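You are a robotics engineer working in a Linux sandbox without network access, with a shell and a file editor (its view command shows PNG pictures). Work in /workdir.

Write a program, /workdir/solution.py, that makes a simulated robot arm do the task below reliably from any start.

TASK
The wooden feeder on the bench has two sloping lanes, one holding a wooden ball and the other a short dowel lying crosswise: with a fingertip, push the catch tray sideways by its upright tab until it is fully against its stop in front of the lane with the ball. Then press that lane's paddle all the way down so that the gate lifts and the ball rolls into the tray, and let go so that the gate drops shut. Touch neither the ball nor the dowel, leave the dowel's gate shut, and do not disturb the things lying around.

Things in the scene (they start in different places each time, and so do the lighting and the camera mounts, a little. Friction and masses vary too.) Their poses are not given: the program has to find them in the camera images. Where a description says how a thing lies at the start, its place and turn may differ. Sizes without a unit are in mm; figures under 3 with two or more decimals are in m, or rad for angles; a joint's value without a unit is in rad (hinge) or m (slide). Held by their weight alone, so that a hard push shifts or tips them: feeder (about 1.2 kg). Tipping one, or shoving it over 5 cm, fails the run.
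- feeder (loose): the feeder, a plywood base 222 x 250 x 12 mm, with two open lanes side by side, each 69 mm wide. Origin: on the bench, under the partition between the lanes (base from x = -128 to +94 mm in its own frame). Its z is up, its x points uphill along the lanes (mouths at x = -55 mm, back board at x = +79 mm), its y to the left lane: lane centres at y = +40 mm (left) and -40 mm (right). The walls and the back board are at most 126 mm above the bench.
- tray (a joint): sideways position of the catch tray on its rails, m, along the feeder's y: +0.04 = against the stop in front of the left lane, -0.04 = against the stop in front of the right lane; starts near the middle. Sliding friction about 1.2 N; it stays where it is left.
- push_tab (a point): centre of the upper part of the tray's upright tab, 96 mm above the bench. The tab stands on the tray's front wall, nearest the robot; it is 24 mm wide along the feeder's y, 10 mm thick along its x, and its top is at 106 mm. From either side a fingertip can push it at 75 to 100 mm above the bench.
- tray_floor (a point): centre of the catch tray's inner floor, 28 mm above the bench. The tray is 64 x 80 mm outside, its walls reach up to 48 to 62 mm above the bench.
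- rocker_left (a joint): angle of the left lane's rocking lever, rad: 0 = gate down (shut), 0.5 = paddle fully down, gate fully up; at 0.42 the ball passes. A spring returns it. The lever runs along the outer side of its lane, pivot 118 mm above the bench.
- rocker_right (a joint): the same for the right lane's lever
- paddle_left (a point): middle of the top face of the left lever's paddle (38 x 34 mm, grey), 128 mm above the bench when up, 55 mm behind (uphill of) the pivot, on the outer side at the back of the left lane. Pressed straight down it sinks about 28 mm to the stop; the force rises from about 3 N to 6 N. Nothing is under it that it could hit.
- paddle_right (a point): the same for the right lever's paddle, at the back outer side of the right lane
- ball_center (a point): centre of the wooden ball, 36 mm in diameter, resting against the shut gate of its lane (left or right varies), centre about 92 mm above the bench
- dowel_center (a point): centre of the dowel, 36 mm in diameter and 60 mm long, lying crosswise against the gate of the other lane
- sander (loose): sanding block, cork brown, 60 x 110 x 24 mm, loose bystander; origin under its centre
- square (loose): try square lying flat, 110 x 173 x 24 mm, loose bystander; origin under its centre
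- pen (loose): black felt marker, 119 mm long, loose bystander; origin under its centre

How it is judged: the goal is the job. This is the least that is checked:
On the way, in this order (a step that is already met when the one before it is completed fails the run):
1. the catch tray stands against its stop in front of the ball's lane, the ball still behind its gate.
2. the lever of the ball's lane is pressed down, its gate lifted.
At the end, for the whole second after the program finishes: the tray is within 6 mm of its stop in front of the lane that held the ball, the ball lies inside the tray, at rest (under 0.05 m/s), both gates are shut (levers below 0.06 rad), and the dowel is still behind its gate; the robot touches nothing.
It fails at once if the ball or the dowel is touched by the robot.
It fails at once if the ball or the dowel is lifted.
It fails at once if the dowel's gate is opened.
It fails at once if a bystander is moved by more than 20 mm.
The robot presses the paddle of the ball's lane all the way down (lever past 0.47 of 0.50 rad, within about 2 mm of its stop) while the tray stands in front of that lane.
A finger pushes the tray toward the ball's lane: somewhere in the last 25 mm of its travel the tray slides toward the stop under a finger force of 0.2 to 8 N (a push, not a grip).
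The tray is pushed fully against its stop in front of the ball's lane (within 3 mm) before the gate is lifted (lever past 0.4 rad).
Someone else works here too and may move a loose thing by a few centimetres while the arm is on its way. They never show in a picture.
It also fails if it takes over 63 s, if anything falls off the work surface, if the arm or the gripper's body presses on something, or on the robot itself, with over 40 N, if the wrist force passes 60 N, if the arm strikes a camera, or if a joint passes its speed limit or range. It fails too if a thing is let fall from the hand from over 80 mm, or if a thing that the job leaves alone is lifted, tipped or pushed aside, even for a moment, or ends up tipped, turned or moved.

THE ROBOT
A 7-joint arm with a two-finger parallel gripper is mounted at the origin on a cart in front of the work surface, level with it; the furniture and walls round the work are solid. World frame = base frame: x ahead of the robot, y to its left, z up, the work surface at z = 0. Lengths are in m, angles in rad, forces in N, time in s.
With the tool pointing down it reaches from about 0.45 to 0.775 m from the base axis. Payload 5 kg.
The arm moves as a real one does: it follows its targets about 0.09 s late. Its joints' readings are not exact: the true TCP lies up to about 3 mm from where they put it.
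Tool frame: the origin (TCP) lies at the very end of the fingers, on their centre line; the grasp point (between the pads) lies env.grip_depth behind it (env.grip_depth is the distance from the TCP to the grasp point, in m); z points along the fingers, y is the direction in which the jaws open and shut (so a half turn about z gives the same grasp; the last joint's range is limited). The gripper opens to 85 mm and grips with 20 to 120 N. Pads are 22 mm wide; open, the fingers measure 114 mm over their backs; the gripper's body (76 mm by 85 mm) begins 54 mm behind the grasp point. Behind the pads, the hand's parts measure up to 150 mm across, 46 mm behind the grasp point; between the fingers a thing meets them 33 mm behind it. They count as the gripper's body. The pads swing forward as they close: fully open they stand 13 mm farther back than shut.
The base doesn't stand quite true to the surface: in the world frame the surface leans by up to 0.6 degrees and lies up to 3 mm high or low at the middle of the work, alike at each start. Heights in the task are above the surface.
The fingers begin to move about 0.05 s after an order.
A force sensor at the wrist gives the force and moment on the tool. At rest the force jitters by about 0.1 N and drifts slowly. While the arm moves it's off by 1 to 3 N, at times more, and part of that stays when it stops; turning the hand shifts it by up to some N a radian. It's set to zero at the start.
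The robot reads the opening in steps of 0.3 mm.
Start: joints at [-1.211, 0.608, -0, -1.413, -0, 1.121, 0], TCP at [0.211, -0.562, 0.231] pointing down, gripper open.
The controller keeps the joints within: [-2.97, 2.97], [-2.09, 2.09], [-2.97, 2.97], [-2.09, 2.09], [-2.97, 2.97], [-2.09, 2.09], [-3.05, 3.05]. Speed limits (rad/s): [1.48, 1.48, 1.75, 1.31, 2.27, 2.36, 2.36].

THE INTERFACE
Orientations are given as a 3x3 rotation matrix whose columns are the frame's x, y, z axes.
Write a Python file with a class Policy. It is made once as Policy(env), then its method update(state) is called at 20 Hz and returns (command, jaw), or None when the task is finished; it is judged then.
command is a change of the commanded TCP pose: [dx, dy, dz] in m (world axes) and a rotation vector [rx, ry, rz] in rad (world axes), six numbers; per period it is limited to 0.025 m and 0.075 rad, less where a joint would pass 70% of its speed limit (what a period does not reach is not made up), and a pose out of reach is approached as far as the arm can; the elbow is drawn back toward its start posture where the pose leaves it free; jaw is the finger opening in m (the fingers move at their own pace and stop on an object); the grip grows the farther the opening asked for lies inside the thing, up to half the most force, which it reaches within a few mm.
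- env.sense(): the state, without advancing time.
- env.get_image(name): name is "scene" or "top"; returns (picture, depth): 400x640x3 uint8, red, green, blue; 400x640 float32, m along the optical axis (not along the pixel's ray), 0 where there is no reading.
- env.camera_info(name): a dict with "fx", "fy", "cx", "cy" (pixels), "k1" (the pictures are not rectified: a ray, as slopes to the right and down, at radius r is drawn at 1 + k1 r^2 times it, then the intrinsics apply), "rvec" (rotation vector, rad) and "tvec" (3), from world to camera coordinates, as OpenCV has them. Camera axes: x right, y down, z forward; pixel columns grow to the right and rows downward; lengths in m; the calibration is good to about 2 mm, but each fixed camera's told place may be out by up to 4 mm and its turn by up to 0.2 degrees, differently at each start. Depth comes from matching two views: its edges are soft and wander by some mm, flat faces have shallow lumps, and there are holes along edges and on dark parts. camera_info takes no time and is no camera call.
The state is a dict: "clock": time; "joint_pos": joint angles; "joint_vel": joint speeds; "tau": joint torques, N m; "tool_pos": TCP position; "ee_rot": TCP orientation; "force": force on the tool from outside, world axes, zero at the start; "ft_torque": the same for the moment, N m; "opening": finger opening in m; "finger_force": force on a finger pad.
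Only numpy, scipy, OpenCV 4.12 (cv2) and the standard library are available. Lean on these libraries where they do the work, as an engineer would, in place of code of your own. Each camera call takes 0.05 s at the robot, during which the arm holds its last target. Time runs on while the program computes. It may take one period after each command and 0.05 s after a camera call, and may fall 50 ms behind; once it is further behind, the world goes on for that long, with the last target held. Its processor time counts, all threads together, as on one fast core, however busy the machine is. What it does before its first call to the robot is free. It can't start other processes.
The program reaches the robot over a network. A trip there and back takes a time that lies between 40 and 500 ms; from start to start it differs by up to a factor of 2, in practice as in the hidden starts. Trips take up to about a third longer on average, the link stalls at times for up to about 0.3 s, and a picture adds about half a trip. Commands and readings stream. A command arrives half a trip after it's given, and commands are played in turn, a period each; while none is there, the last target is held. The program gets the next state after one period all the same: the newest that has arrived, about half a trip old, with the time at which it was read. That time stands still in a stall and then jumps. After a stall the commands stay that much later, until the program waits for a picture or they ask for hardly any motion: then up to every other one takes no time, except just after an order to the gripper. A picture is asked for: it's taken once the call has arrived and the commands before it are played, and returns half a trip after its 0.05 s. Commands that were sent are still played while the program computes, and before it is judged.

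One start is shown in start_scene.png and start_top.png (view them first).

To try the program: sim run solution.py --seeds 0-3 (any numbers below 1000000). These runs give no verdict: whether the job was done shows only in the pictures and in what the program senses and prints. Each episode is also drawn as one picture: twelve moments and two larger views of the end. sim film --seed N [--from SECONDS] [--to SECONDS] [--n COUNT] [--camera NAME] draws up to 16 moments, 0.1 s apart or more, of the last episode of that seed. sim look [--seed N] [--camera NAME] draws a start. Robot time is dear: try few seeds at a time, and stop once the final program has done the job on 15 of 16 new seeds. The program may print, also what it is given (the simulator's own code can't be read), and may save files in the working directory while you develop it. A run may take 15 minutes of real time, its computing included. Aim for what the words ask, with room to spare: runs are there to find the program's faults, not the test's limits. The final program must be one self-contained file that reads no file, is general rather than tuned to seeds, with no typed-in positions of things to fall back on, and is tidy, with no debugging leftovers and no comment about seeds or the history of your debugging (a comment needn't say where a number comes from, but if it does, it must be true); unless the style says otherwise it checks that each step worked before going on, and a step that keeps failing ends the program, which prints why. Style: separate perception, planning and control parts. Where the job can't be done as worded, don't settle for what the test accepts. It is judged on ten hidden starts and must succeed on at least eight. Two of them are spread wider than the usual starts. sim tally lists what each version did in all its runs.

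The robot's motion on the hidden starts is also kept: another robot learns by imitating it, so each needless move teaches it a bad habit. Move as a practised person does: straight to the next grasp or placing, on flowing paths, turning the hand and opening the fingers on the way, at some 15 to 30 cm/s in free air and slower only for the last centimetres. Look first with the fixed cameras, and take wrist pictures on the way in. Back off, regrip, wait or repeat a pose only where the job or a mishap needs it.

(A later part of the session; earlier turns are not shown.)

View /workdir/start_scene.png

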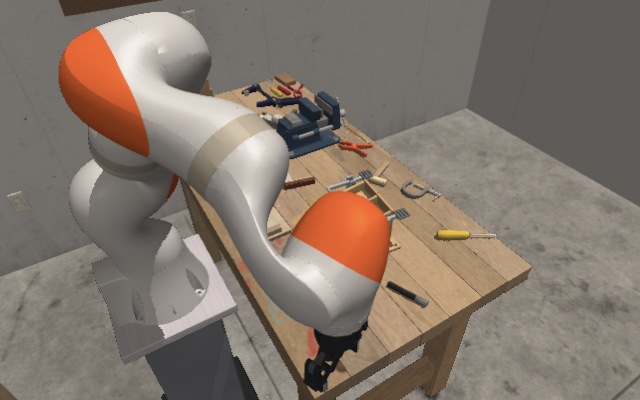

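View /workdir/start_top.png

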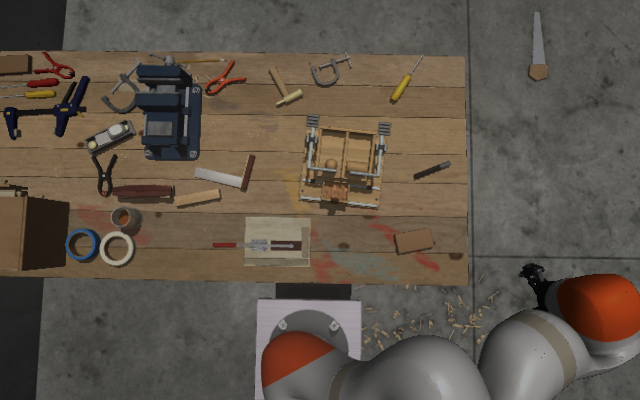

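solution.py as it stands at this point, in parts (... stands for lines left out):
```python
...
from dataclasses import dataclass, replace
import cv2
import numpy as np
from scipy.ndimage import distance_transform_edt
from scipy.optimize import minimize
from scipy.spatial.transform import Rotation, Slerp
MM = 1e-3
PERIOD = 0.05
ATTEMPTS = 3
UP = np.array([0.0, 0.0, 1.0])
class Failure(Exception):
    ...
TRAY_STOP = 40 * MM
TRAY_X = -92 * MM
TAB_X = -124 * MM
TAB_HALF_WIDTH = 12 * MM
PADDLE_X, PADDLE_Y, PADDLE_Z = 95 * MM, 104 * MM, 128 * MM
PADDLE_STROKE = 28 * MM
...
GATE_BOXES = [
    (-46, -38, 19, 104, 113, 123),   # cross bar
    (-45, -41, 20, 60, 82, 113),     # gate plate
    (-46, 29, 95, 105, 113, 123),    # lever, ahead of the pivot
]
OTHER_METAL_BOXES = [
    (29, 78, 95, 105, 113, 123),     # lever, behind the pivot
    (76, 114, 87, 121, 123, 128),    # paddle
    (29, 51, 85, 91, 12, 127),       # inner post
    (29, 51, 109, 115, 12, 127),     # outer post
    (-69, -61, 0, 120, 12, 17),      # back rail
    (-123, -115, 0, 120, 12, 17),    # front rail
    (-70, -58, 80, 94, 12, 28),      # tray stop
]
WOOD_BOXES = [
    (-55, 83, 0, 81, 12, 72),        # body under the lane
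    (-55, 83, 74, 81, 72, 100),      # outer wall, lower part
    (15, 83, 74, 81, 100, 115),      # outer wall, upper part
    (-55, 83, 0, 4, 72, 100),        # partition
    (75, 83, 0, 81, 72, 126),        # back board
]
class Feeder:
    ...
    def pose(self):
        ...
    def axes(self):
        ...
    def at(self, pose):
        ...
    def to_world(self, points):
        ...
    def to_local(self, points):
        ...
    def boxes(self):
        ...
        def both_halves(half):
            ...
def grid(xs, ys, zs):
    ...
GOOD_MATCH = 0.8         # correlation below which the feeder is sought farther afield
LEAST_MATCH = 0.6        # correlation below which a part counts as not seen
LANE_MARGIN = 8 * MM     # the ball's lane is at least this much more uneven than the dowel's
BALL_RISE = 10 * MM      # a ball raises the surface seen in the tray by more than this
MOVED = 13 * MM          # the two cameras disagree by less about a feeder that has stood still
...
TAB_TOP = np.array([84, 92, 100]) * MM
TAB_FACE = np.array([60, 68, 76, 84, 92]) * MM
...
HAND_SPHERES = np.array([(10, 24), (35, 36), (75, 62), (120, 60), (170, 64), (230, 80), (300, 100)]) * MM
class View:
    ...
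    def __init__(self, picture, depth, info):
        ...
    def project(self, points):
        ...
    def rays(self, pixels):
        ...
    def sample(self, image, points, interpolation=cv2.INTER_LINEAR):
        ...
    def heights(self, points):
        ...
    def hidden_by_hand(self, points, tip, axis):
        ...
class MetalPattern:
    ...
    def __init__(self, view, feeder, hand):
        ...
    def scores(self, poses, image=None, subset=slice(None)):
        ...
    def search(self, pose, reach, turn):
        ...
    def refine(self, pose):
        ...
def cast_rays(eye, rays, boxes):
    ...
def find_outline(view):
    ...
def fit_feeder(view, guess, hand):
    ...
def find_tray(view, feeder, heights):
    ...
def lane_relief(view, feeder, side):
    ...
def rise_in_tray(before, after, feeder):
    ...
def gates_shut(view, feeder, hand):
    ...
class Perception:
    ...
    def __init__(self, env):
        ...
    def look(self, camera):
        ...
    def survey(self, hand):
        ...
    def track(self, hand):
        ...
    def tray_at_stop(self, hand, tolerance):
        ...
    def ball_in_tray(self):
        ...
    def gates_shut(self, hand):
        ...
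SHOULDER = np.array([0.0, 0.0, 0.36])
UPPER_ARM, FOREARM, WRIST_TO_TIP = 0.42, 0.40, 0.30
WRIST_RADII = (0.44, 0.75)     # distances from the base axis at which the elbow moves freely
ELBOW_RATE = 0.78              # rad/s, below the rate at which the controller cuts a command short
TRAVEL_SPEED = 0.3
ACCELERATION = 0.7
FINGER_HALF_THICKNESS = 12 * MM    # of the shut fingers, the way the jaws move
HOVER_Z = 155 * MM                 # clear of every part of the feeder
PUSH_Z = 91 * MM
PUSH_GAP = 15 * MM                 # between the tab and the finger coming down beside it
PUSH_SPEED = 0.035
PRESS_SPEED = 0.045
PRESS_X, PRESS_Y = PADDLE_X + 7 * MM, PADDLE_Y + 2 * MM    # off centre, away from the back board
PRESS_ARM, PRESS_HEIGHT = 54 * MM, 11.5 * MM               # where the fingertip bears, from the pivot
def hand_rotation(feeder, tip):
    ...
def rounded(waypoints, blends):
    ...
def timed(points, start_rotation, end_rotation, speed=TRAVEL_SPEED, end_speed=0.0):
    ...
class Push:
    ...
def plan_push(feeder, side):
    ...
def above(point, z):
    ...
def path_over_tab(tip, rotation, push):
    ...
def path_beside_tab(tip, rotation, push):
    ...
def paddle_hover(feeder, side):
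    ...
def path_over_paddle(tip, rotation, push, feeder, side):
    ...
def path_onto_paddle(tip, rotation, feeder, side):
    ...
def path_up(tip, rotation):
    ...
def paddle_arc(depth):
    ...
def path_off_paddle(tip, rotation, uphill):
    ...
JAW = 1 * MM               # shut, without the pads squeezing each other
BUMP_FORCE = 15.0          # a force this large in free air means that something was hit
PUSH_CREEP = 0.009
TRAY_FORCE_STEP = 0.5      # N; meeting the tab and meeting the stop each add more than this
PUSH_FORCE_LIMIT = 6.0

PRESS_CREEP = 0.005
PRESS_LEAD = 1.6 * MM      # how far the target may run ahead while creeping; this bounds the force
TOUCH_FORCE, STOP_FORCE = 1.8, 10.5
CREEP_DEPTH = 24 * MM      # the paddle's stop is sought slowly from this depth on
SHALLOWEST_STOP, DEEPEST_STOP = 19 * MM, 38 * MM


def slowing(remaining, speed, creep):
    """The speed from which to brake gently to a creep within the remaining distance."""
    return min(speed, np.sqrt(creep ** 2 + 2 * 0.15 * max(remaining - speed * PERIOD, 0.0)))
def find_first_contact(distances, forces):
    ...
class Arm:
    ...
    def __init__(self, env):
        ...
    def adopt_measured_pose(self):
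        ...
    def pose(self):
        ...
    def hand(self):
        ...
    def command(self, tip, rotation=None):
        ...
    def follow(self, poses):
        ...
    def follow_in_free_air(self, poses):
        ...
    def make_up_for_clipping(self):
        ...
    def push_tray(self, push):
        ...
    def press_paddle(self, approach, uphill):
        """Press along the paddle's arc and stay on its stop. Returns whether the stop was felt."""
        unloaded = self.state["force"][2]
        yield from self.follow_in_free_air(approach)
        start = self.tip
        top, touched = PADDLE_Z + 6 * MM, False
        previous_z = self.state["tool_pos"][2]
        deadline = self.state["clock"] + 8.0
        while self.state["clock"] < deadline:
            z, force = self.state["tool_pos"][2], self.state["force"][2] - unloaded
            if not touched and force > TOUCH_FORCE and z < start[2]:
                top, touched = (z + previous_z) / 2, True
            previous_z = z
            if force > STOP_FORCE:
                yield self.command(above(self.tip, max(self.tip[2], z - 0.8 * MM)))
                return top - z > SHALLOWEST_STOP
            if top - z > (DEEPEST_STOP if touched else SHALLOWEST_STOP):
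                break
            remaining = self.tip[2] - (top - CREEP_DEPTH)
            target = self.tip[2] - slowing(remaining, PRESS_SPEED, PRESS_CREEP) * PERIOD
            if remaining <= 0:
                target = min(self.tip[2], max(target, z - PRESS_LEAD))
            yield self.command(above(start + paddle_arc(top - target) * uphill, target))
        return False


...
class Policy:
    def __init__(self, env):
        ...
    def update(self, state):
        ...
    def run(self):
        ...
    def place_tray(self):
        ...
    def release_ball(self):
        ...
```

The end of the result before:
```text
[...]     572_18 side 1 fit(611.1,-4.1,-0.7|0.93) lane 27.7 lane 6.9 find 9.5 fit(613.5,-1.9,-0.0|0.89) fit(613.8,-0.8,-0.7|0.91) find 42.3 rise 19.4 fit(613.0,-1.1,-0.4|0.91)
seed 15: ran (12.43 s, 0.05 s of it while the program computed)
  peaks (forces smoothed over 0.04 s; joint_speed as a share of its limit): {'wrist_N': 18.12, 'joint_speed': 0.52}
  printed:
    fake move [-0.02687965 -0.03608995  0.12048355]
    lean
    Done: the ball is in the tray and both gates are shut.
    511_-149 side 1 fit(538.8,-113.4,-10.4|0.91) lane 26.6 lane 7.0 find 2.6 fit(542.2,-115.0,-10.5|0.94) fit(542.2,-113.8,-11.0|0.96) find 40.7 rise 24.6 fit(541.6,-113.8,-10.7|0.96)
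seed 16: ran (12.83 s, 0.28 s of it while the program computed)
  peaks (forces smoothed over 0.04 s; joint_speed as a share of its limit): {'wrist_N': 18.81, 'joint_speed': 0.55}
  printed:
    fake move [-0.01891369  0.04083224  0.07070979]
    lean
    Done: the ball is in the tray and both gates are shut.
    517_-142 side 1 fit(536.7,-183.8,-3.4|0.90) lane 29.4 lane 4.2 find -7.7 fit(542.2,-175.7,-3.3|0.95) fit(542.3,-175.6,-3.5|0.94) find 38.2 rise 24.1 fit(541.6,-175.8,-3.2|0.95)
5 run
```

```bash
cd /workdir; python3 - <<'E'
s=open('solution.py').read()
def rep(a,b):
    global s
    assert s.count(a)==1,a
    s=s.replace(a,b)
rep("top, touched = PADDLE_Z + 6 * MM, False","top, touched = HIGHEST_PADDLE, False")
rep("""                top, touched = (z + previous_z) / 2, True
""","""                # Erring high is safe, also when readings were lost: the creep just begins sooner.
                top, touched = min(top, previous_z - MM), True
""")
rep("CREEP_DEPTH = 24","HIGHEST_PADDLE = PADDLE_Z + 7 * MM    # allows for the bench's lie and the arm's error\nCREEP_DEPTH = 24")
open('solution.py','w').write(s)
E
cat solution.py
```

```text
"""Slide the feeder's tray in front of the ball's lane, then release the ball into it.

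Perception fits a box model of the feeder to the fixed cameras' pictures.
Planning turns the fitted pose into timed fingertip paths.
Control streams those paths and finds the two hard stops by touch.
"""
from dataclasses import dataclass, replace

import cv2
import numpy as np
from scipy.ndimage import distance_transform_edt
from scipy.optimize import minimize
from scipy.spatial.transform import Rotation, Slerp

MM = 1e-3
PERIOD = 0.05
ATTEMPTS = 3
UP = np.array([0.0, 0.0, 1.0])


class Failure(Exception):
    """The job cannot go on; the message says why."""


# ---------------------------------------------------------------------------
# The feeder, in its own frame. A side is +1 (left lane) or -1 (right lane).
# ---------------------------------------------------------------------------

TRAY_STOP = 40 * MM
TRAY_X = -92 * MM
TAB_X = -124 * MM
TAB_HALF_WIDTH = 12 * MM
PADDLE_X, PADDLE_Y, PADDLE_Z = 95 * MM, 104 * MM, 128 * MM
PADDLE_STROKE = 28 * MM

# Boxes (x0, x1, y0, y1, z0, z1) in mm of the left half; the right half is its mirror image.
GATE_BOXES = [
    (-46, -38, 19, 104, 113, 123),   # cross bar
    (-45, -41, 20, 60, 82, 113),     # gate plate
    (-46, 29, 95, 105, 113, 123),    # lever, ahead of the pivot
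]
OTHER_METAL_BOXES = [
    (29, 78, 95, 105, 113, 123),     # lever, behind the pivot
    (76, 114, 87, 121, 123, 128),    # paddle
    (29, 51, 85, 91, 12, 127),       # inner post
    (29, 51, 109, 115, 12, 127),     # outer post
    (-69, -61, 0, 120, 12, 17),      # back rail
    (-123, -115, 0, 120, 12, 17),    # front rail
    (-70, -58, 80, 94, 12, 28),      # tray stop
]
WOOD_BOXES = [
    (-55, 83, 0, 81, 12, 72),        # body under the lane
    (-55, 83, 74, 81, 72, 100),      # outer wall, lower part
    (15, 83, 74, 81, 100, 115),      # outer wall, upper part
    (-55, 83, 0, 4, 72, 100),        # partition
    (75, 83, 0, 81, 72, 126),        # back board
]


@dataclass(frozen=True)
class Feeder:
    """Pose of the feeder on the bench and of the tray on its rails."""
    x: float
    y: float
    yaw: float
    tray: float = 0.0

    @property
    def pose(self):
        return np.array([self.x, self.y, self.yaw])

    @property
    def axes(self):
        c, s = np.cos(self.yaw), np.sin(self.yaw)
        return np.array([[c, -s, 0.0], [s, c, 0.0], [0.0, 0.0, 1.0]])

    def at(self, pose):
        return replace(self, x=pose[0], y=pose[1], yaw=pose[2])

    def to_world(self, points):
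        return np.asarray(points) @ self.axes.T + (self.x, self.y, 0.0)

    def to_local(self, points):
        return (np.asarray(points) - (self.x, self.y, 0.0)) @ self.axes

    def boxes(self):
        """All boxes in m, the metal ones first, and the number of metal ones."""
        def both_halves(half):
            return [b for x0, x1, y0, y1, z0, z1 in half
                    for b in ((x0, x1, y0, y1, z0, z1), (x0, x1, -y1, -y0, z0, z1))]
        t = self.tray / MM
        tray = [(-124, -60, t - 40, t + 40, 12, 52), (-129, -119, t - 12, t + 12, 52, 106)]
        metal = both_halves(GATE_BOXES + OTHER_METAL_BOXES)
        return np.array(metal + both_halves(WOOD_BOXES) + tray) * MM, len(metal)


def grid(xs, ys, zs):
    """All combinations of the given coordinates, as rows."""
    return np.stack(np.meshgrid(xs, ys, zs, indexing="ij"), -1).reshape(-1, 3)


# ---------------------------------------------------------------------------
# Perception
# ---------------------------------------------------------------------------

GOOD_MATCH = 0.8         # correlation below which the feeder is sought farther afield
LEAST_MATCH = 0.6        # correlation below which a part counts as not seen
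LANE_MARGIN = 8 * MM     # the ball's lane is at least this much more uneven than the dowel's
BALL_RISE = 10 * MM      # a ball raises the surface seen in the tray by more than this
MOVED = 13 * MM          # the two cameras disagree by less about a feeder that has stood still

# Heights at which the tab is sampled when seen from above and from the side.
TAB_TOP = np.array([84, 92, 100]) * MM
TAB_FACE = np.array([60, 68, 76, 84, 92]) * MM

# Spheres (distance behind the fingertip, radius) that cover the shut hand and the wrist.
HAND_SPHERES = np.array([(10, 24), (35, 36), (75, 62), (120, 60), (170, 64), (230, 80), (300, 100)]) * MM


class View:
    """One picture from a fixed camera, with its geometry."""

    def __init__(self, picture, depth, info):
        self.depth = depth
        self.rotation = cv2.Rodrigues(np.asarray(info["rvec"], float))[0]
        self.eye = -self.rotation.T @ info["tvec"]
        self.focal = np.array([info["fx"], info["fy"]])
        self.centre = np.array([info["cx"], info["cy"]])
        self.k1 = info["k1"]
        colour = picture.astype(np.float32)
        self.brightness = colour[..., 0] + colour[..., 1] + colour[..., 2]
        # High on wood, near zero on metal, and much the same in light and shadow.
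        self.warmth = (colour[..., 0] - colour[..., 2]) / (self.brightness + 30)

    def project(self, points):
        local = (points - self.eye) @ self.rotation.T
        slopes = local[..., :2] / local[..., 2:]
        return slopes * (1 + self.k1 * (slopes ** 2).sum(-1, keepdims=True)) * self.focal + self.centre

    def rays(self, pixels):
        """World directions through the pixels, scaled to unit depth."""
        slopes = (pixels - self.centre) / self.focal
        slopes = slopes / (1 + self.k1 * (slopes ** 2).sum(-1, keepdims=True))
        return np.concatenate([slopes, np.ones_like(slopes[..., :1])], -1) @ self.rotation

    def sample(self, image, points, interpolation=cv2.INTER_LINEAR):
        """The image's values where the world points are drawn."""
        pixels = self.project(points).astype(np.float32)
        values = cv2.remap(image, pixels.reshape(-1, *pixels.shape[-2:]), None, interpolation,
                           borderMode=cv2.BORDER_REPLICATE)
        return values.reshape(points.shape[:-1])

    def heights(self, points):
        """Height of the surface seen toward each world point; NaN without a reading."""
        seen = self.sample(self.depth, points, cv2.INTER_NEAREST)
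        offsets = points - self.eye
        z = self.eye[2] + offsets[..., 2] * seen / (offsets @ self.rotation[2])
        return np.where(seen > 0, z, np.nan)

    def hidden_by_hand(self, points, tip, axis):
        """Which world points are drawn on the hand, given its fingertip and the way it points."""
        sight = points - self.eye
        sight /= np.linalg.norm(sight, axis=-1, keepdims=True)
        hidden = np.zeros(len(points), bool)
        for behind, radius in HAND_SPHERES:
            centre = tip - behind * axis - self.eye
            hidden |= centre @ centre - (sight @ centre) ** 2 < radius ** 2
        return hidden


class MetalPattern:
    """How the feeder's grey metal parts stand out from the wood in one view.

    The box model is ray-cast at a guessed pose. Each pixel on or beside metal becomes a point
    fixed to the feeder, labelled with its share of metal, so that nearby poses are cheap to score.
    """

    def __init__(self, view, feeder, hand):
        self.view = view
        corners = view.project(feeder.to_world(grid([-0.14, 0.13], [-0.14, 0.14], [0.0, 0.13])))
        (u0, v0), (u1, v1) = corners.min(0), corners.max(0)
        pixels = np.stack(np.meshgrid(np.arange(u0, u1, 0.75), np.arange(v0, v1, 0.75)), -1)
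        eye = feeder.to_local(view.eye)
        rays = view.rays(pixels) @ feeder.axes
        boxes, metal_count = feeder.boxes()
        depth, index = cast_rays(eye, rays, boxes)

        metal = (index >= 0) & (index < metal_count)
        gap, nearest = distance_transform_edt(~metal, return_indices=True)
        keep = gap < 3.5
        points = (eye + rays * depth[tuple(nearest)][..., None])[keep]
        share = cv2.GaussianBlur(metal.astype(np.float32), (0, 0), 1.0)[keep]
        on_gate = index[tuple(nearest)][keep] < 2 * len(GATE_BOXES)
        seen = ~view.hidden_by_hand(feeder.to_world(points), *hand)
        self.points, self.share, self.on_gate = points[seen], share[seen], on_gate[seen]
        self.sharp = cv2.GaussianBlur(view.warmth, (0, 0), 0.6)

    def scores(self, poses, image=None, subset=slice(None)):
        """Correlation between the pattern and the picture for each pose (x, y, yaw)."""
        poses = np.atleast_2d(poses)
        x, y, z = self.points[subset].T
        c, s = np.cos(poses[:, 2:]), np.sin(poses[:, 2:])
        world = np.stack(np.broadcast_arrays(
            poses[:, :1] + c * x - s * y, poses[:, 1:2] + s * x + c * y, z), -1)
        values = self.view.sample(self.sharp if image is None else image, world)
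        values = values - values.mean(1, keepdims=True)
        wood = self.share[subset].mean() - self.share[subset]
        return values @ wood / (np.linalg.norm(values, axis=1) * np.linalg.norm(wood) + 1e-9)

    def search(self, pose, reach, turn):
        """The best pose on a coarse grid round the given one."""
        shifts = np.arange(-reach, reach + MM, 6 * MM)
        poses = pose + grid(shifts, shifts, np.arange(-turn, turn + 0.01, 0.06))
        soft = cv2.GaussianBlur(self.view.warmth, (0, 0), 1.1)
        subset = np.random.default_rng(0).permutation(len(self.points))[:300]
        return poses[self.scores(poses, soft, subset).argmax()]

    def refine(self, pose):
        simplex = pose + np.vstack([np.zeros(3), np.diag([4 * MM, 4 * MM, 0.03])])
        best = minimize(lambda p: -self.scores(p)[0], pose, method="Nelder-Mead",
                        options={"initial_simplex": simplex, "xatol": 4e-4, "fatol": 1e-3})
        return best.x, -best.fun


def cast_rays(eye, rays, boxes):
    """Depth of the first box on each ray and that box's index (-1 for none)."""
    inverse = np.moveaxis(1 / np.where(rays == 0, 1e-9, rays), -1, 0).astype(np.float32, order="C")
    depth = np.full(rays.shape[:-1], np.inf, np.float32)
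    index = np.full(rays.shape[:-1], -1)
    for i, box in enumerate(boxes):
        faces = (box.reshape(3, 2) - eye[:, None]).astype(np.float32)
        a, b = inverse * faces[:, 0, None, None], inverse * faces[:, 1, None, None]
        enter, leave = np.minimum(a, b).max(0), np.maximum(a, b).min(0)
        hit = (enter < leave) & (enter < depth)
        depth[hit], index[hit] = enter[hit], i
    return depth, index


def find_outline(view):
    """Rough pose of the feeder: its raised outline, matched over the bench within reach."""
    cell, half = 5 * MM, 34
    xs, ys = np.arange(0.2, 1.0, cell), np.arange(-0.55, 0.55, cell)
    heights = view.heights(grid(xs, ys, [0.11]).reshape(len(xs), len(ys), 3))
    heights = np.clip(np.nan_to_num(heights, nan=0.06), 0.0, 0.2).astype(np.float32)
    offsets = np.arange(-half, half + 1) * cell
    patch = grid(offsets, offsets, [0.0]).reshape(len(offsets), len(offsets), 3)
    matches = []
    for yaw in np.radians(np.arange(-60, 61, 4)):
        x, y, _ = np.moveaxis(Feeder(0.0, 0.0, yaw).to_local(patch), -1, 0)
        outline = np.zeros(x.shape, np.float32)
        outline[(x > -55 * MM) & (x < 83 * MM) & (abs(y) < PADDLE_Y)] = 0.1
        outline[(abs(x - PADDLE_X) < 19 * MM) & (abs(abs(y) - PADDLE_Y) < 17 * MM)] = PADDLE_Z
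        _, score, _, (j, i) = cv2.minMaxLoc(cv2.matchTemplate(heights, outline, cv2.TM_CCOEFF_NORMED))
        matches.append((score, xs[i + half], ys[j + half], yaw))
    return Feeder(*max(matches)[1:])


def fit_feeder(view, guess, hand):
    """The feeder near a guess, and how well it matches; looks farther if it has been moved."""
    pattern = MetalPattern(view, guess, hand)
    pose, score = pattern.refine(guess.pose)
    if score < GOOD_MATCH:
        rough = pattern.search(guess.pose, reach=72 * MM, turn=0.3)
        found = MetalPattern(view, guess.at(rough), hand).refine(rough)
        pose, score = max((pose, score), found, key=lambda fit: fit[1])
    return guess.at(pose), score


def find_tray(view, feeder, heights):
    """Position of the tray on its rails: the middle of the stretch where the tab looks darkest."""
    ys = np.arange(-56, 56.1, 0.5) * MM
    tab = grid(TAB_X + np.array([-4, 0, 4]) * MM, np.arange(-11, 12, 2) * MM, heights)
    shade = view.sample(view.brightness, feeder.to_world(tab + grid([0.0], ys, [0.0])[:, None]))
    darkest = shade.mean(1).min()
    # Capped, so that light or shadow behind the tab does not pull the estimate aside.
    profile = np.minimum(shade, 1.5 * darkest).mean(1)
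    weights = np.maximum(0.7 * profile.min() + 0.3 * profile.max() - profile, 0)
    weights[abs(ys - ys[profile.argmin()]) > 20 * MM] = 0
    return np.average(ys, weights=weights + 1e-9)


def lane_relief(view, feeder, side):
    """How uneven the lane is just behind the gate: a dowel fills it evenly, a ball leaves gaps."""
    points = grid(np.arange(-28, -15, 3) * MM, side * np.arange(14, 67, 2) * MM, [0.1])
    low, high = np.nanpercentile(view.heights(feeder.to_world(points)), [20, 85])
    return high - low


def rise_in_tray(before, after, feeder):
    """The most that a ball-sized patch of the tray's inside has risen between two views."""
    centres = grid(TRAY_X + np.arange(-12, 13, 4) * MM, feeder.tray + np.arange(-20, 21, 4) * MM, [52 * MM])
    patch = grid(*[np.arange(-8, 9, 4) * MM] * 3)
    points = feeder.to_world(centres[:, None] + patch)
    rise = np.nan_to_num(after.heights(points) - before.heights(points))
    return rise.mean(1).max()


def gates_shut(view, feeder, hand):
    pattern = MetalPattern(view, feeder, hand)
    gates = (pattern.on_gate & (side * pattern.points[:, 1] > 0) for side in (1, -1))
    return all(gate.any() and pattern.scores(feeder.pose, subset=gate)[0] > LEAST_MATCH for gate in gates)


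class Perception:
    """Keeps track of the feeder: from above at the start, from the side once the arm is over it."""

    def __init__(self, env):
        self.env = env
        self.feeder = None
        self.side = None               # the ball's lane
        self.scene_offset = None       # correction to the scene camera's poses
        self.view = None               # the newest view from the side
        self.empty_tray_view = None

    def look(self, camera):
        return View(*self.env.get_image(camera), self.env.camera_info(camera))

    def survey(self, hand):
        """Find the feeder, its tray and the ball's lane."""
        for _ in range(ATTEMPTS):
            view = self.look("top")
            feeder, score = fit_feeder(view, find_outline(view), hand)
            if score < LEAST_MATCH:
                continue
            excess = lane_relief(view, feeder, 1) - lane_relief(view, feeder, -1)
            if abs(excess) > LANE_MARGIN:
                self.feeder = replace(feeder, tray=find_tray(view, feeder, TAB_TOP))
                self.side = 1 if excess > 0 else -1
                return
        raise Failure("the top camera shows no feeder with one ball and one dowel")
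< truncated lines 331-381 >
...r
PUSH_Z = 91 * MM
PUSH_GAP = 15 * MM                 # between the tab and the finger coming down beside it
PUSH_SPEED = 0.035
PRESS_SPEED = 0.045
PRESS_X, PRESS_Y = PADDLE_X + 7 * MM, PADDLE_Y + 2 * MM    # off centre, away from the back board
PRESS_ARM, PRESS_HEIGHT = 54 * MM, 11.5 * MM               # where the fingertip bears, from the pivot


def hand_rotation(feeder, tip):
    """Fingers down and jaws along the rails; leaning only if the tip is too near or too far."""
    radius = np.hypot(*tip[:2])
    lean = np.arcsin(np.clip((np.clip(radius, *WRIST_RADII) - radius) / WRIST_TO_TIP, -0.4, 0.4))
    return Rotation.from_euler("xyz", [np.pi, lean, feeder.yaw])


def rounded(waypoints, blends):
    """Closely spaced points on a polyline whose corners are rounded over the given lengths."""
    waypoints = np.array(waypoints)
    t = np.linspace(0, 1, 40)[:, None]
    pieces = [waypoints[:1]]
    for corner, after, blend in zip(waypoints[1:], waypoints[2:], blends):
        a, b = (corner + (end - corner) * min(1.0, blend / (np.linalg.norm(end - corner) + 1e-9))
                for end in (pieces[-1][-1], after))
        pieces.append((1 - t) ** 2 * a + 2 * t * (1 - t) * corner + t ** 2 * b)
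    points = np.vstack(pieces + [waypoints[-1:]])
    along = np.r_[0, np.cumsum(np.linalg.norm(np.diff(points, axis=0), axis=1))]
    even = np.linspace(0, along[-1], max(3, int(along[-1] / MM)))
    return np.column_stack([np.interp(even, along, column) for column in points.T])


def timed(points, start_rotation, end_rotation, speed=TRAVEL_SPEED, end_speed=0.0):
    """One pose per period along evenly spaced points, within the speed and acceleration limits."""
    share = np.linspace(0, 1, len(points))
    turn = Slerp([0, 1], Rotation.concatenate([start_rotation, end_rotation]))
    step = np.linalg.norm(np.diff(points, axis=0), axis=1).mean() + 1e-9

    span = np.linalg.norm(points - WRIST_TO_TIP * turn(share).apply(UP) - SHOULDER, axis=1)
    elbow = np.arccos(np.clip((span ** 2 - UPPER_ARM ** 2 - FOREARM ** 2) / (2 * UPPER_ARM * FOREARM), -1, 1))
    curvature = np.linalg.norm(np.gradient(np.gradient(points, step, axis=0), step, axis=0), axis=1)
    speeds = np.minimum(ELBOW_RATE / (abs(np.gradient(elbow, step)) + 1e-9),
                        np.sqrt(ACCELERATION / (curvature + 1e-9))).clip(max=speed)
    speeds[0], speeds[-1] = 0.0, end_speed
    for order in (speeds, speeds[::-1]):
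        for i in range(1, len(order)):
            order[i] = min(order[i], np.sqrt(order[i - 1] ** 2 + 2 * ACCELERATION * step))

    times = np.r_[0, np.cumsum(2 * step / (speeds[:-1] + speeds[1:]))]
    ticks = np.linspace(0, times[-1], int(np.ceil(times[-1] / PERIOD)) + 1)[1:]
    positions = np.column_stack([np.interp(ticks, times, column) for column in points.T])
    return list(zip(positions, turn(np.interp(ticks, times, share))))


@dataclass(frozen=True)
class Push:
    """A straight push of the tab; distances are measured along the direction from the start."""
    start: np.ndarray
    direction: np.ndarray
    rotation: Rotation
    travel: float


def plan_push(feeder, side):
    y = feeder.tray - side * (TAB_HALF_WIDTH + FINGER_HALF_THICKNESS + PUSH_GAP)
    start = feeder.to_world((TAB_X, y, PUSH_Z))
    return Push(start, side * feeder.axes[:, 1], hand_rotation(feeder, start), TRAY_STOP - side * feeder.tray)


def above(point, z):
    return np.array([point[0], point[1], z])


def path_over_tab(tip, rotation, push):
    """Swing round the base to a stop above the start of the push."""
    goal = above(push.start, HOVER_Z)
    middle = (tip + goal) / 2
    middle[:2] *= (np.hypot(*tip[:2]) + np.hypot(*goal[:2])) / 2 / np.hypot(*middle[:2])
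    return timed(rounded([tip, middle, goal], [np.inf]), rotation, push.rotation)


def path_beside_tab(tip, rotation, push):
    """Come down beside the tab and curve into the push."""
    blend = 5 * MM
    waypoints = [tip, above(push.start, HOVER_Z - 15 * MM), push.start, push.start + blend * push.direction]
    return timed(rounded(waypoints, [20 * MM, blend]), rotation, push.rotation, 0.15, PUSH_SPEED)


def paddle_hover(feeder, side):
    tip = feeder.to_world((PRESS_X, side * PRESS_Y, HOVER_Z))
    return tip, hand_rotation(feeder, tip)


def path_over_paddle(tip, rotation, push, feeder, side):
    """Leave the tab, rise, and cross the feeder to a stop above the paddle."""
    clear = tip - 5 * MM * push.direction
    goal, goal_rotation = paddle_hover(feeder, side)
    waypoints = [tip, clear, above(clear, HOVER_Z + 15 * MM), goal]
    return timed(rounded(waypoints, [4 * MM, 45 * MM]), rotation, goal_rotation)


def path_onto_paddle(tip, rotation, feeder, side):
    """Line up with the paddle and arrive just over it at the pressing speed."""
    goal, goal_rotation = paddle_hover(feeder, side)
    waypoints = [tip, above(goal, PADDLE_Z + 18 * MM), above(goal, PADDLE_Z + 12 * MM)]
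    return timed(rounded(waypoints, [6 * MM]), rotation, goal_rotation, 0.15, PRESS_SPEED)


def path_up(tip, rotation):
    return timed(rounded([tip, above(tip, HOVER_Z + 5 * MM)], []), rotation, rotation, 0.15)


def paddle_arc(depth):
    """How far the pressed spot has moved along the feeder's x once it has sunk by depth."""
    return np.sqrt(PRESS_ARM ** 2 + PRESS_HEIGHT ** 2 - (PRESS_HEIGHT - max(depth, 0.0)) ** 2) - PRESS_ARM


def path_off_paddle(tip, rotation, uphill):
    """Rise along the paddle's arc, so that the fingertip does not drag the feeder, and on clear of it."""
    arc = [tip + (paddle_arc(depth) - paddle_arc(PADDLE_STROKE)) * uphill + (PADDLE_STROKE - depth) * UP
           for depth in np.linspace(PADDLE_STROKE, 0.0, 5)]
    waypoints = arc + [above(arc[-1], HOVER_Z + 5 * MM)]
    return timed(rounded(waypoints, [4 * MM] * 4), rotation, rotation, 0.15)


# ---------------------------------------------------------------------------
# Control
# ---------------------------------------------------------------------------

JAW = 1 * MM               # shut, without the pads squeezing each other
BUMP_FORCE = 15.0          # a force this large in free air means that something was hit

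PUSH_CREEP = 0.009
TRAY_FORCE_STEP = 0.5      # N; meeting the tab and meeting the stop each add more than this
PUSH_FORCE_LIMIT = 6.0

PRESS_CREEP = 0.005
PRESS_LEAD = 1.6 * MM      # how far the target may run ahead while creeping; this bounds the force
TOUCH_FORCE, STOP_FORCE = 1.8, 10.5
HIGHEST_PADDLE = PADDLE_Z + 7 * MM    # allows for the bench's lie and the arm's error
CREEP_DEPTH = 24 * MM      # the paddle's stop is sought slowly from this depth on
SHALLOWEST_STOP, DEEPEST_STOP = 19 * MM, 38 * MM


def slowing(remaining, speed, creep):
    """The speed from which to brake gently to a creep within the remaining distance."""
    return min(speed, np.sqrt(creep ** 2 + 2 * 0.15 * max(remaining - speed * PERIOD, 0.0)))


def find_first_contact(distances, forces):
    """Where along the push the force stepped up as the finger met the tab, or None."""
    count = np.count_nonzero(distances < PUSH_GAP + 18 * MM)
    best, contact = 0.0, None
    for k in range(2, count - 2):
        step = forces[k:count].mean() - forces[:k].mean()
        evidence = step * np.sqrt(k * (count - k) / count)
        if step > TRAY_FORCE_STEP and evidence > best and abs(distances[k] - PUSH_GAP) < 13 * MM:
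            best, contact = evidence, (distances[k - 1] + distances[k]) / 2
    return contact


class Arm:
    """Streams target poses. Each motion is a generator that yields one command per period."""

    def __init__(self, env):
        self.env = env
        self.state = env.sense()
        self.adopt_measured_pose()

    def adopt_measured_pose(self):
        self.tip = np.array(self.state["tool_pos"], float)
        self.rotation = Rotation.from_matrix(self.state["ee_rot"])

    @property
    def pose(self):
        return self.tip, self.rotation

    @property
    def hand(self):
        """The fingertip and the way the fingers point."""
        return self.tip, self.rotation.apply(UP)

    def command(self, tip, rotation=None):
        rotation = self.rotation if rotation is None else rotation
        change = np.r_[tip - self.tip, (rotation * self.rotation.inv()).as_rotvec()]
        self.tip, self.rotation = tip, rotation
        return change, JAW

    def follow(self, poses):
        for pose in poses:
            yield self.command(*pose)

    def follow_in_free_air(self, poses):
        unloaded = self.state["force"]
        for pose in poses:
            if np.linalg.norm(self.state["force"] - unloaded) > BUMP_FORCE:
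                yield self.command(np.array(self.state["tool_pos"], float))
                raise Failure("the hand ran into something")
            yield self.command(*pose)

    def make_up_for_clipping(self):
        """At a stop in free air: if the controller cut commands short, go on from where the arm is."""
        self.state = self.env.sense()
        for _ in range(20):
            if np.linalg.norm(self.state["tool_pos"] - self.tip) < 2.5 * MM:
                return
            yield self.command(self.tip)
            if np.abs(self.state["joint_vel"]).max() < 0.006:
                break
        self.adopt_measured_pose()

    def push_tray(self, push):
        """Push until the tray meets its stop. Returns whether the stop was felt.

        The feeder slides under little more force than the tray does, so the stop is only a small
        step in force. It is sought in a narrow window: first contact plus the tray's known travel.
        """
        readings = {}
        while True:
            readings[self.state["clock"]] = ((self.state["tool_pos"] - push.start) @ push.direction,
                                             -self.state["force"] @ push.direction)
            distances, forces = np.array(list(readings.values())).T
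            contact = find_first_contact(distances, forces)
            contact, window = (PUSH_GAP, 8 * MM) if contact is None else (contact, 2.5 * MM)
            near, far = contact + push.travel - window, contact + push.travel + window + 1.5 * MM

            sliding = forces[(distances > contact) & (distances <= near)]
            at_stop = (distances[-1] > near and len(sliding) > 2
                       and forces[-2:].mean() - np.median(sliding) > TRAY_FORCE_STEP)
            target = (self.tip - push.start) @ push.direction
            if at_stop or target >= far or forces[-1] - forces[0] > PUSH_FORCE_LIMIT:
                return at_stop
            speed = slowing(near - target, PUSH_SPEED, PUSH_CREEP)
            yield self.command(self.tip + speed * PERIOD * push.direction)

    def press_paddle(self, approach, uphill):
        """Press along the paddle's arc and stay on its stop. Returns whether the stop was felt."""
        unloaded = self.state["force"][2]
        yield from self.follow_in_free_air(approach)
        start = self.tip
        top, touched = HIGHEST_PADDLE, False
        previous_z = self.state["tool_pos"][2]
        deadline = self.state["clock"] + 8.0
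        while self.state["clock"] < deadline:
            z, force = self.state["tool_pos"][2], self.state["force"][2] - unloaded
            if not touched and force > TOUCH_FORCE and z < start[2]:
                # Erring high is safe, also when readings were lost: the creep just begins sooner.
                top, touched = min(top, previous_z - MM), True
            previous_z = z
            if force > STOP_FORCE:
                yield self.command(above(self.tip, max(self.tip[2], z - 0.8 * MM)))
                return top - z > SHALLOWEST_STOP
            if top - z > (DEEPEST_STOP if touched else SHALLOWEST_STOP):
                break
            remaining = self.tip[2] - (top - CREEP_DEPTH)
            target = self.tip[2] - slowing(remaining, PRESS_SPEED, PRESS_CREEP) * PERIOD
            if remaining <= 0:
                target = min(self.tip[2], max(target, z - PRESS_LEAD))
            yield self.command(above(start + paddle_arc(top - target) * uphill, target))
        return False


# ---------------------------------------------------------------------------
# The job
# ---------------------------------------------------------------------------

class Policy:
    def __init__(self, env):
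        self.arm = Arm(env)
        self.eyes = Perception(env)
        self.commands = self.run()

    def update(self, state):
        self.arm.state = state
        return next(self.commands, None)

    def run(self):
        try:
            self.eyes.survey(self.arm.hand)
            yield from self.place_tray()
            yield from self.release_ball()
            if not any(self.eyes.gates_shut(self.arm.hand) for _ in range(ATTEMPTS)):
                raise Failure("a gate has not dropped shut")
            print("Done: the ball is in the tray and both gates are shut.")
        except Failure as failure:
            print(f"Stopped: {failure}.")
            if self.arm.tip[2] < HOVER_Z - MM:
                yield from self.arm.follow(path_up(*self.arm.pose))

    def place_tray(self):
        """Push the tray to its stop; ends above the paddle, from where the result is checked."""
        arm, eyes = self.arm, self.eyes
        for _ in range(ATTEMPTS):
            yield from arm.follow_in_free_air(path_over_tab(*arm.pose, plan_push(eyes.feeder, eyes.side)))
            eyes.track(arm.hand)
            yield from arm.make_up_for_clipping()
            push = plan_push(eyes.feeder, eyes.side)
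            yield from arm.follow_in_free_air(path_beside_tab(*arm.pose, push))
            felt = yield from arm.push_tray(push)
            yield from arm.follow_in_free_air(path_over_paddle(*arm.pose, push, eyes.feeder, eyes.side))
            # Touch is finer than the camera, so a stop that was felt needs only rough confirming.
            placed = eyes.tray_at_stop(arm.hand, tolerance=(5 if felt else 3) * MM)
            yield from arm.make_up_for_clipping()
            if placed:
                return
            print("The tray is short of its stop.")
        raise Failure("the tray does not reach its stop")

    def release_ball(self):
        """Hold the paddle down until the ball is seen in the tray, then let go."""
        arm, eyes = self.arm, self.eyes
        pressed = False
        for attempt in range(ATTEMPTS):
            if attempt:
                eyes.track(arm.hand)
            uphill = eyes.feeder.axes[:, 0]
            pressed = yield from arm.press_paddle(path_onto_paddle(*arm.pose, eyes.feeder, eyes.side), uphill)
            caught = pressed and any(eyes.ball_in_tray() for _ in range(ATTEMPTS))
            yield from arm.follow(path_off_paddle(*arm.pose, uphill))
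            if caught:
                return
            print("The ball is not in the tray." if pressed else "The paddle's stop was not felt.")
        raise Failure("the ball does not arrive in the tray" if pressed else "the paddle does not go down")
```

```bash
cd /workdir; python3 - <<'E'
s=open('solution.py').read()
def rep(a,b):
    global s
    assert s.count(a)==1,a
    s=s.replace(a,b)
rep("min(top, previous_z - MM), True","np.clip(previous_z - MM, PADDLE_Z + MM, HIGHEST_PADDLE), True")
rep('''def gates_shut(view, feeder, hand):
''','''def gates_shut(view, feeder, hand):
    """Whether both gates are seen where the model has them when shut."""
''')
open('solution.py','w').write(s)
E
sim run solution.py --seeds 100-107
```

```text
seed 100: ran (12.13 s, 0.05 s of it while the program computed)
  peaks (forces smoothed over 0.04 s; joint_speed as a share of its limit): {'wrist_N': 17.56, 'joint_speed': 0.59}
  printed:
    Done: the ball is in the tray and both gates are shut.
seed 101: ran (12.37 s, 0.05 s of it while the program computed)
  peaks (forces smoothed over 0.04 s; joint_speed as a share of its limit): {'wrist_N': 15.36, 'joint_speed': 0.6}
  printed:
    Done: the ball is in the tray and both gates are shut.
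seed 102: ran (12.41 s, 0.05 s of it while the program computed)
  peaks (forces smoothed over 0.04 s; joint_speed as a share of its limit): {'wrist_N': 17.72, 'joint_speed': 0.59}
  printed:
    Done: the ball is in the tray and both gates are shut.
seed 103: ran (11.94 s, 0.05 s of it while the program computed)
  peaks (forces smoothed over 0.04 s; joint_speed as a share of its limit): {'wrist_N': 18.49, 'joint_speed': 0.56}
  printed:
    Done: the ball is in the tray and both gates are shut.
seed 104: ran (12.45 s)
  peaks (forces smoothed over 0.04 s; joint_speed as a share of its limit): {'wrist_N': 16.93, 'joint_speed': 0.59}
  printed:
    Done: the ball is in the tray and both gates are shut.
seed 105: ran (12.81 s, 0.05 s of it while the program computed)
  peaks (forces smoothed over 0.04 s; joint_speed as a share of its limit): {'wrist_N': 17.18, 'joint_speed': 0.59}
  printed:
    Done: the ball is in the tray and both gates are shut.
seed 106: ran (12.4 s, 0.05 s of it while the program computed)
  peaks (forces smoothed over 0.04 s; joint_speed as a share of its limit): {'wrist_N': 18.52, 'joint_speed': 0.58}
  printed:
    Done: the ball is in the tray and both gates are shut.
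seed 107: ran (13.55 s, 0.05 s of it while the program computed)
  peaks (forces smoothed over 0.04 s; joint_speed as a share of its limit): {'wrist_N': 18.59, 'joint_speed': 0.6}
  printed:
    Done: the ball is in the tray and both gates are shut.
seed 100 drawn, picture: /workdir/pics/film_36_100.png
seed 101 drawn, picture: /workdir/pics/film_36_101.png
seed 102 drawn, picture: /workdir/pics/film_36_102.png
seed 103 drawn, picture: /workdir/pics/film_36_103.png
seed 104 drawn, picture: /workdir/pics/film_36_104.png
seed 105 drawn, picture: /workdir/pics/film_36_105.png
seed 106 drawn, picture: /workdir/pics/film_36_106.png
seed 107 drawn, picture: /workdir/pics/film_36_107.png
8 run
```

```bash
cd /workdir; sim run solution.py --seeds 108-115 | grep -v drawn; sim tally; python3 - <<'E'
import cv2,glob,numpy as np
fs=sorted(glob.glob('pics/film_*_1[01][0-9].png'),key=lambda f:f[-7:]);T=[]
for f in fs:
    o=cv2.resize(cv2.imread(f)[810:990,830:1030],None,fx=2.4,fy=2.4,interpolation=cv2.INTER_CUBIC);cv2.putText(o,f[-7:-4],(5,25),0,.9,(0,255,255),2);T.append(o)
cv2.imwrite('a.png',np.vstack([np.hstack(T[i:i+4]) for i in range(0,16,4)]))
E
```

View /workdir/a.png

```text
seed 108: ran (12.64 s, 0.05 s of it while the program computed)
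  peaks (forces smoothed over 0.04 s; joint_speed as a share of its limit): {'wrist_N': 17.15, 'joint_speed': 0.59}
  printed:
    Done: the ball is in the tray and both gates are shut.
seed 109: ran (11.88 s, 0.05 s of it while the program computed)
  peaks (forces smoothed over 0.04 s; joint_speed as a share of its limit): {'wrist_N': 17.69, 'joint_speed': 0.59}
  printed:
    Done: the ball is in the tray and both gates are shut.
seed 110: ran (11.52 s, 0.05 s of it while the program computed)
  peaks (forces smoothed over 0.04 s; joint_speed as a share of its limit): {'wrist_N': 20.3, 'joint_speed': 0.58}
  printed:
    Done: the ball is in the tray and both gates are shut.
seed 111: ran (12.23 s)
  peaks (forces smoothed over 0.04 s; joint_speed as a share of its limit): {'wrist_N': 18.64, 'joint_speed': 0.59}
  printed:
    Done: the ball is in the tray and both gates are shut.
seed 112: ran (12.22 s, 0.05 s of it while the program computed)
  peaks (forces smoothed over 0.04 s; joint_speed as a share of its limit): {'wrist_N': 16.27, 'joint_speed': 0.59}
  printed:
    Done: the ball is in the tray and both gates are shut.
seed 113: ran (13.92 s)
  peaks (forces smoothed over 0.04 s; joint_speed as a share of its limit): {'wrist_N': 18.43, 'joint_speed': 0.59}
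  printed:
    Done: the ball is in the tray and both gates are shut.
seed 114: ran (13.05 s, 0.05 s of it while the program computed)
  peaks (forces smoothed over 0.04 s; joint_speed as a share of its limit): {'wrist_N': 16.82, 'joint_speed': 0.59}
  printed:
    Done: the ball is in the tray and both gates are shut.
seed 115: ran (12.61 s)
  peaks (forces smoothed over 0.04 s; joint_speed as a share of its limit): {'wrist_N': 15.5, 'joint_speed': 0.59}
  printed:
    Done: the ball is in the tray and both gates are shut.
8 run
version 1, dev/cap.py: 6 runs, on seeds 0-5; peak wrist force 0 N, highest fall 0 mm, largest shift of a thing to be left alone 0 mm
version 2, dev/proto.py: 4 runs, on seeds 0-3; peak wrist force 42 N, highest fall 20 mm, largest shift of a thing to be left alone 0 mm
version 3, dev/logged.py: 4 runs, on seeds 0-3; peak wrist force 19 N, highest fall 18 mm, largest shift of a thing to be left alone 0 mm
version 4, dev/logged.py: 8 runs, on seeds 4-11; peak wrist force 19 N, highest fall 17 mm, largest shift of a thing to be left alone 0 mm
version 5, dev/logged.py: 1 runs, on seeds 11; peak wrist force 21 N, highest fall 18 mm, largest shift of a thing to be left alone 0 mm
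version 6, dev/stressed.py: 5 runs, on seeds 12-16; peak wrist force 19 N, highest fall 19 mm, largest shift of a thing to be left alone 0 mm
version 7, solution.py as it stands: 16 runs, on seeds 100-115; peak wrist force 20 N, highest fall 19 mm, largest shift of a thing to be left alone 0 mm
```

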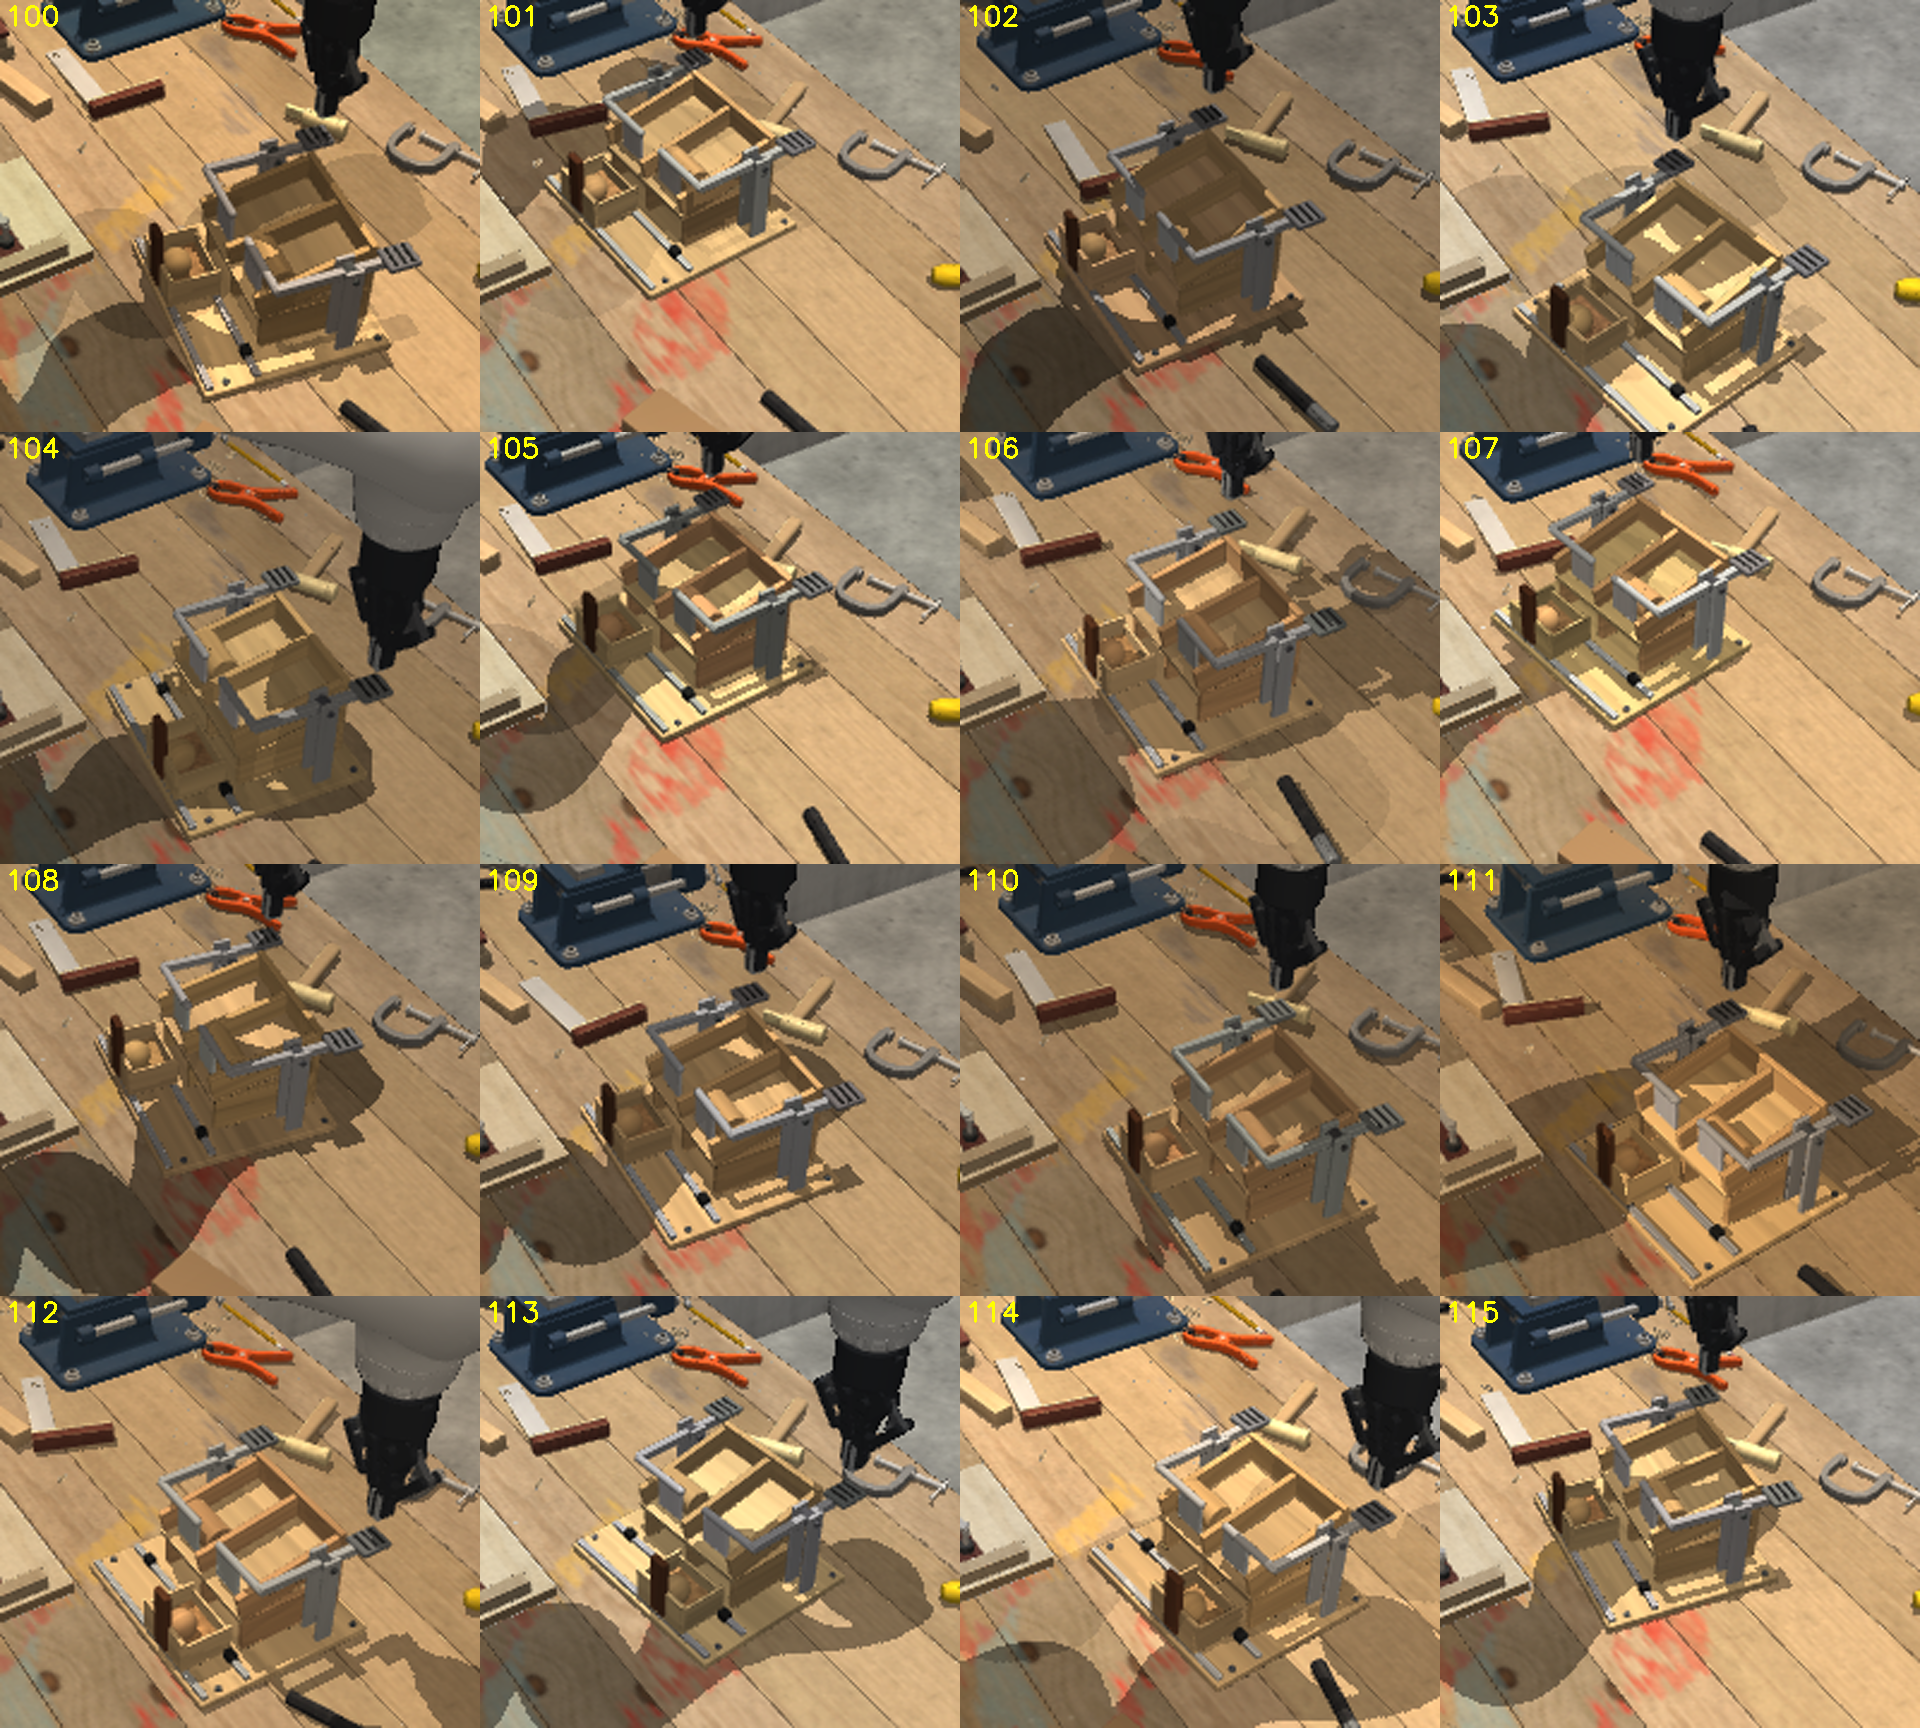

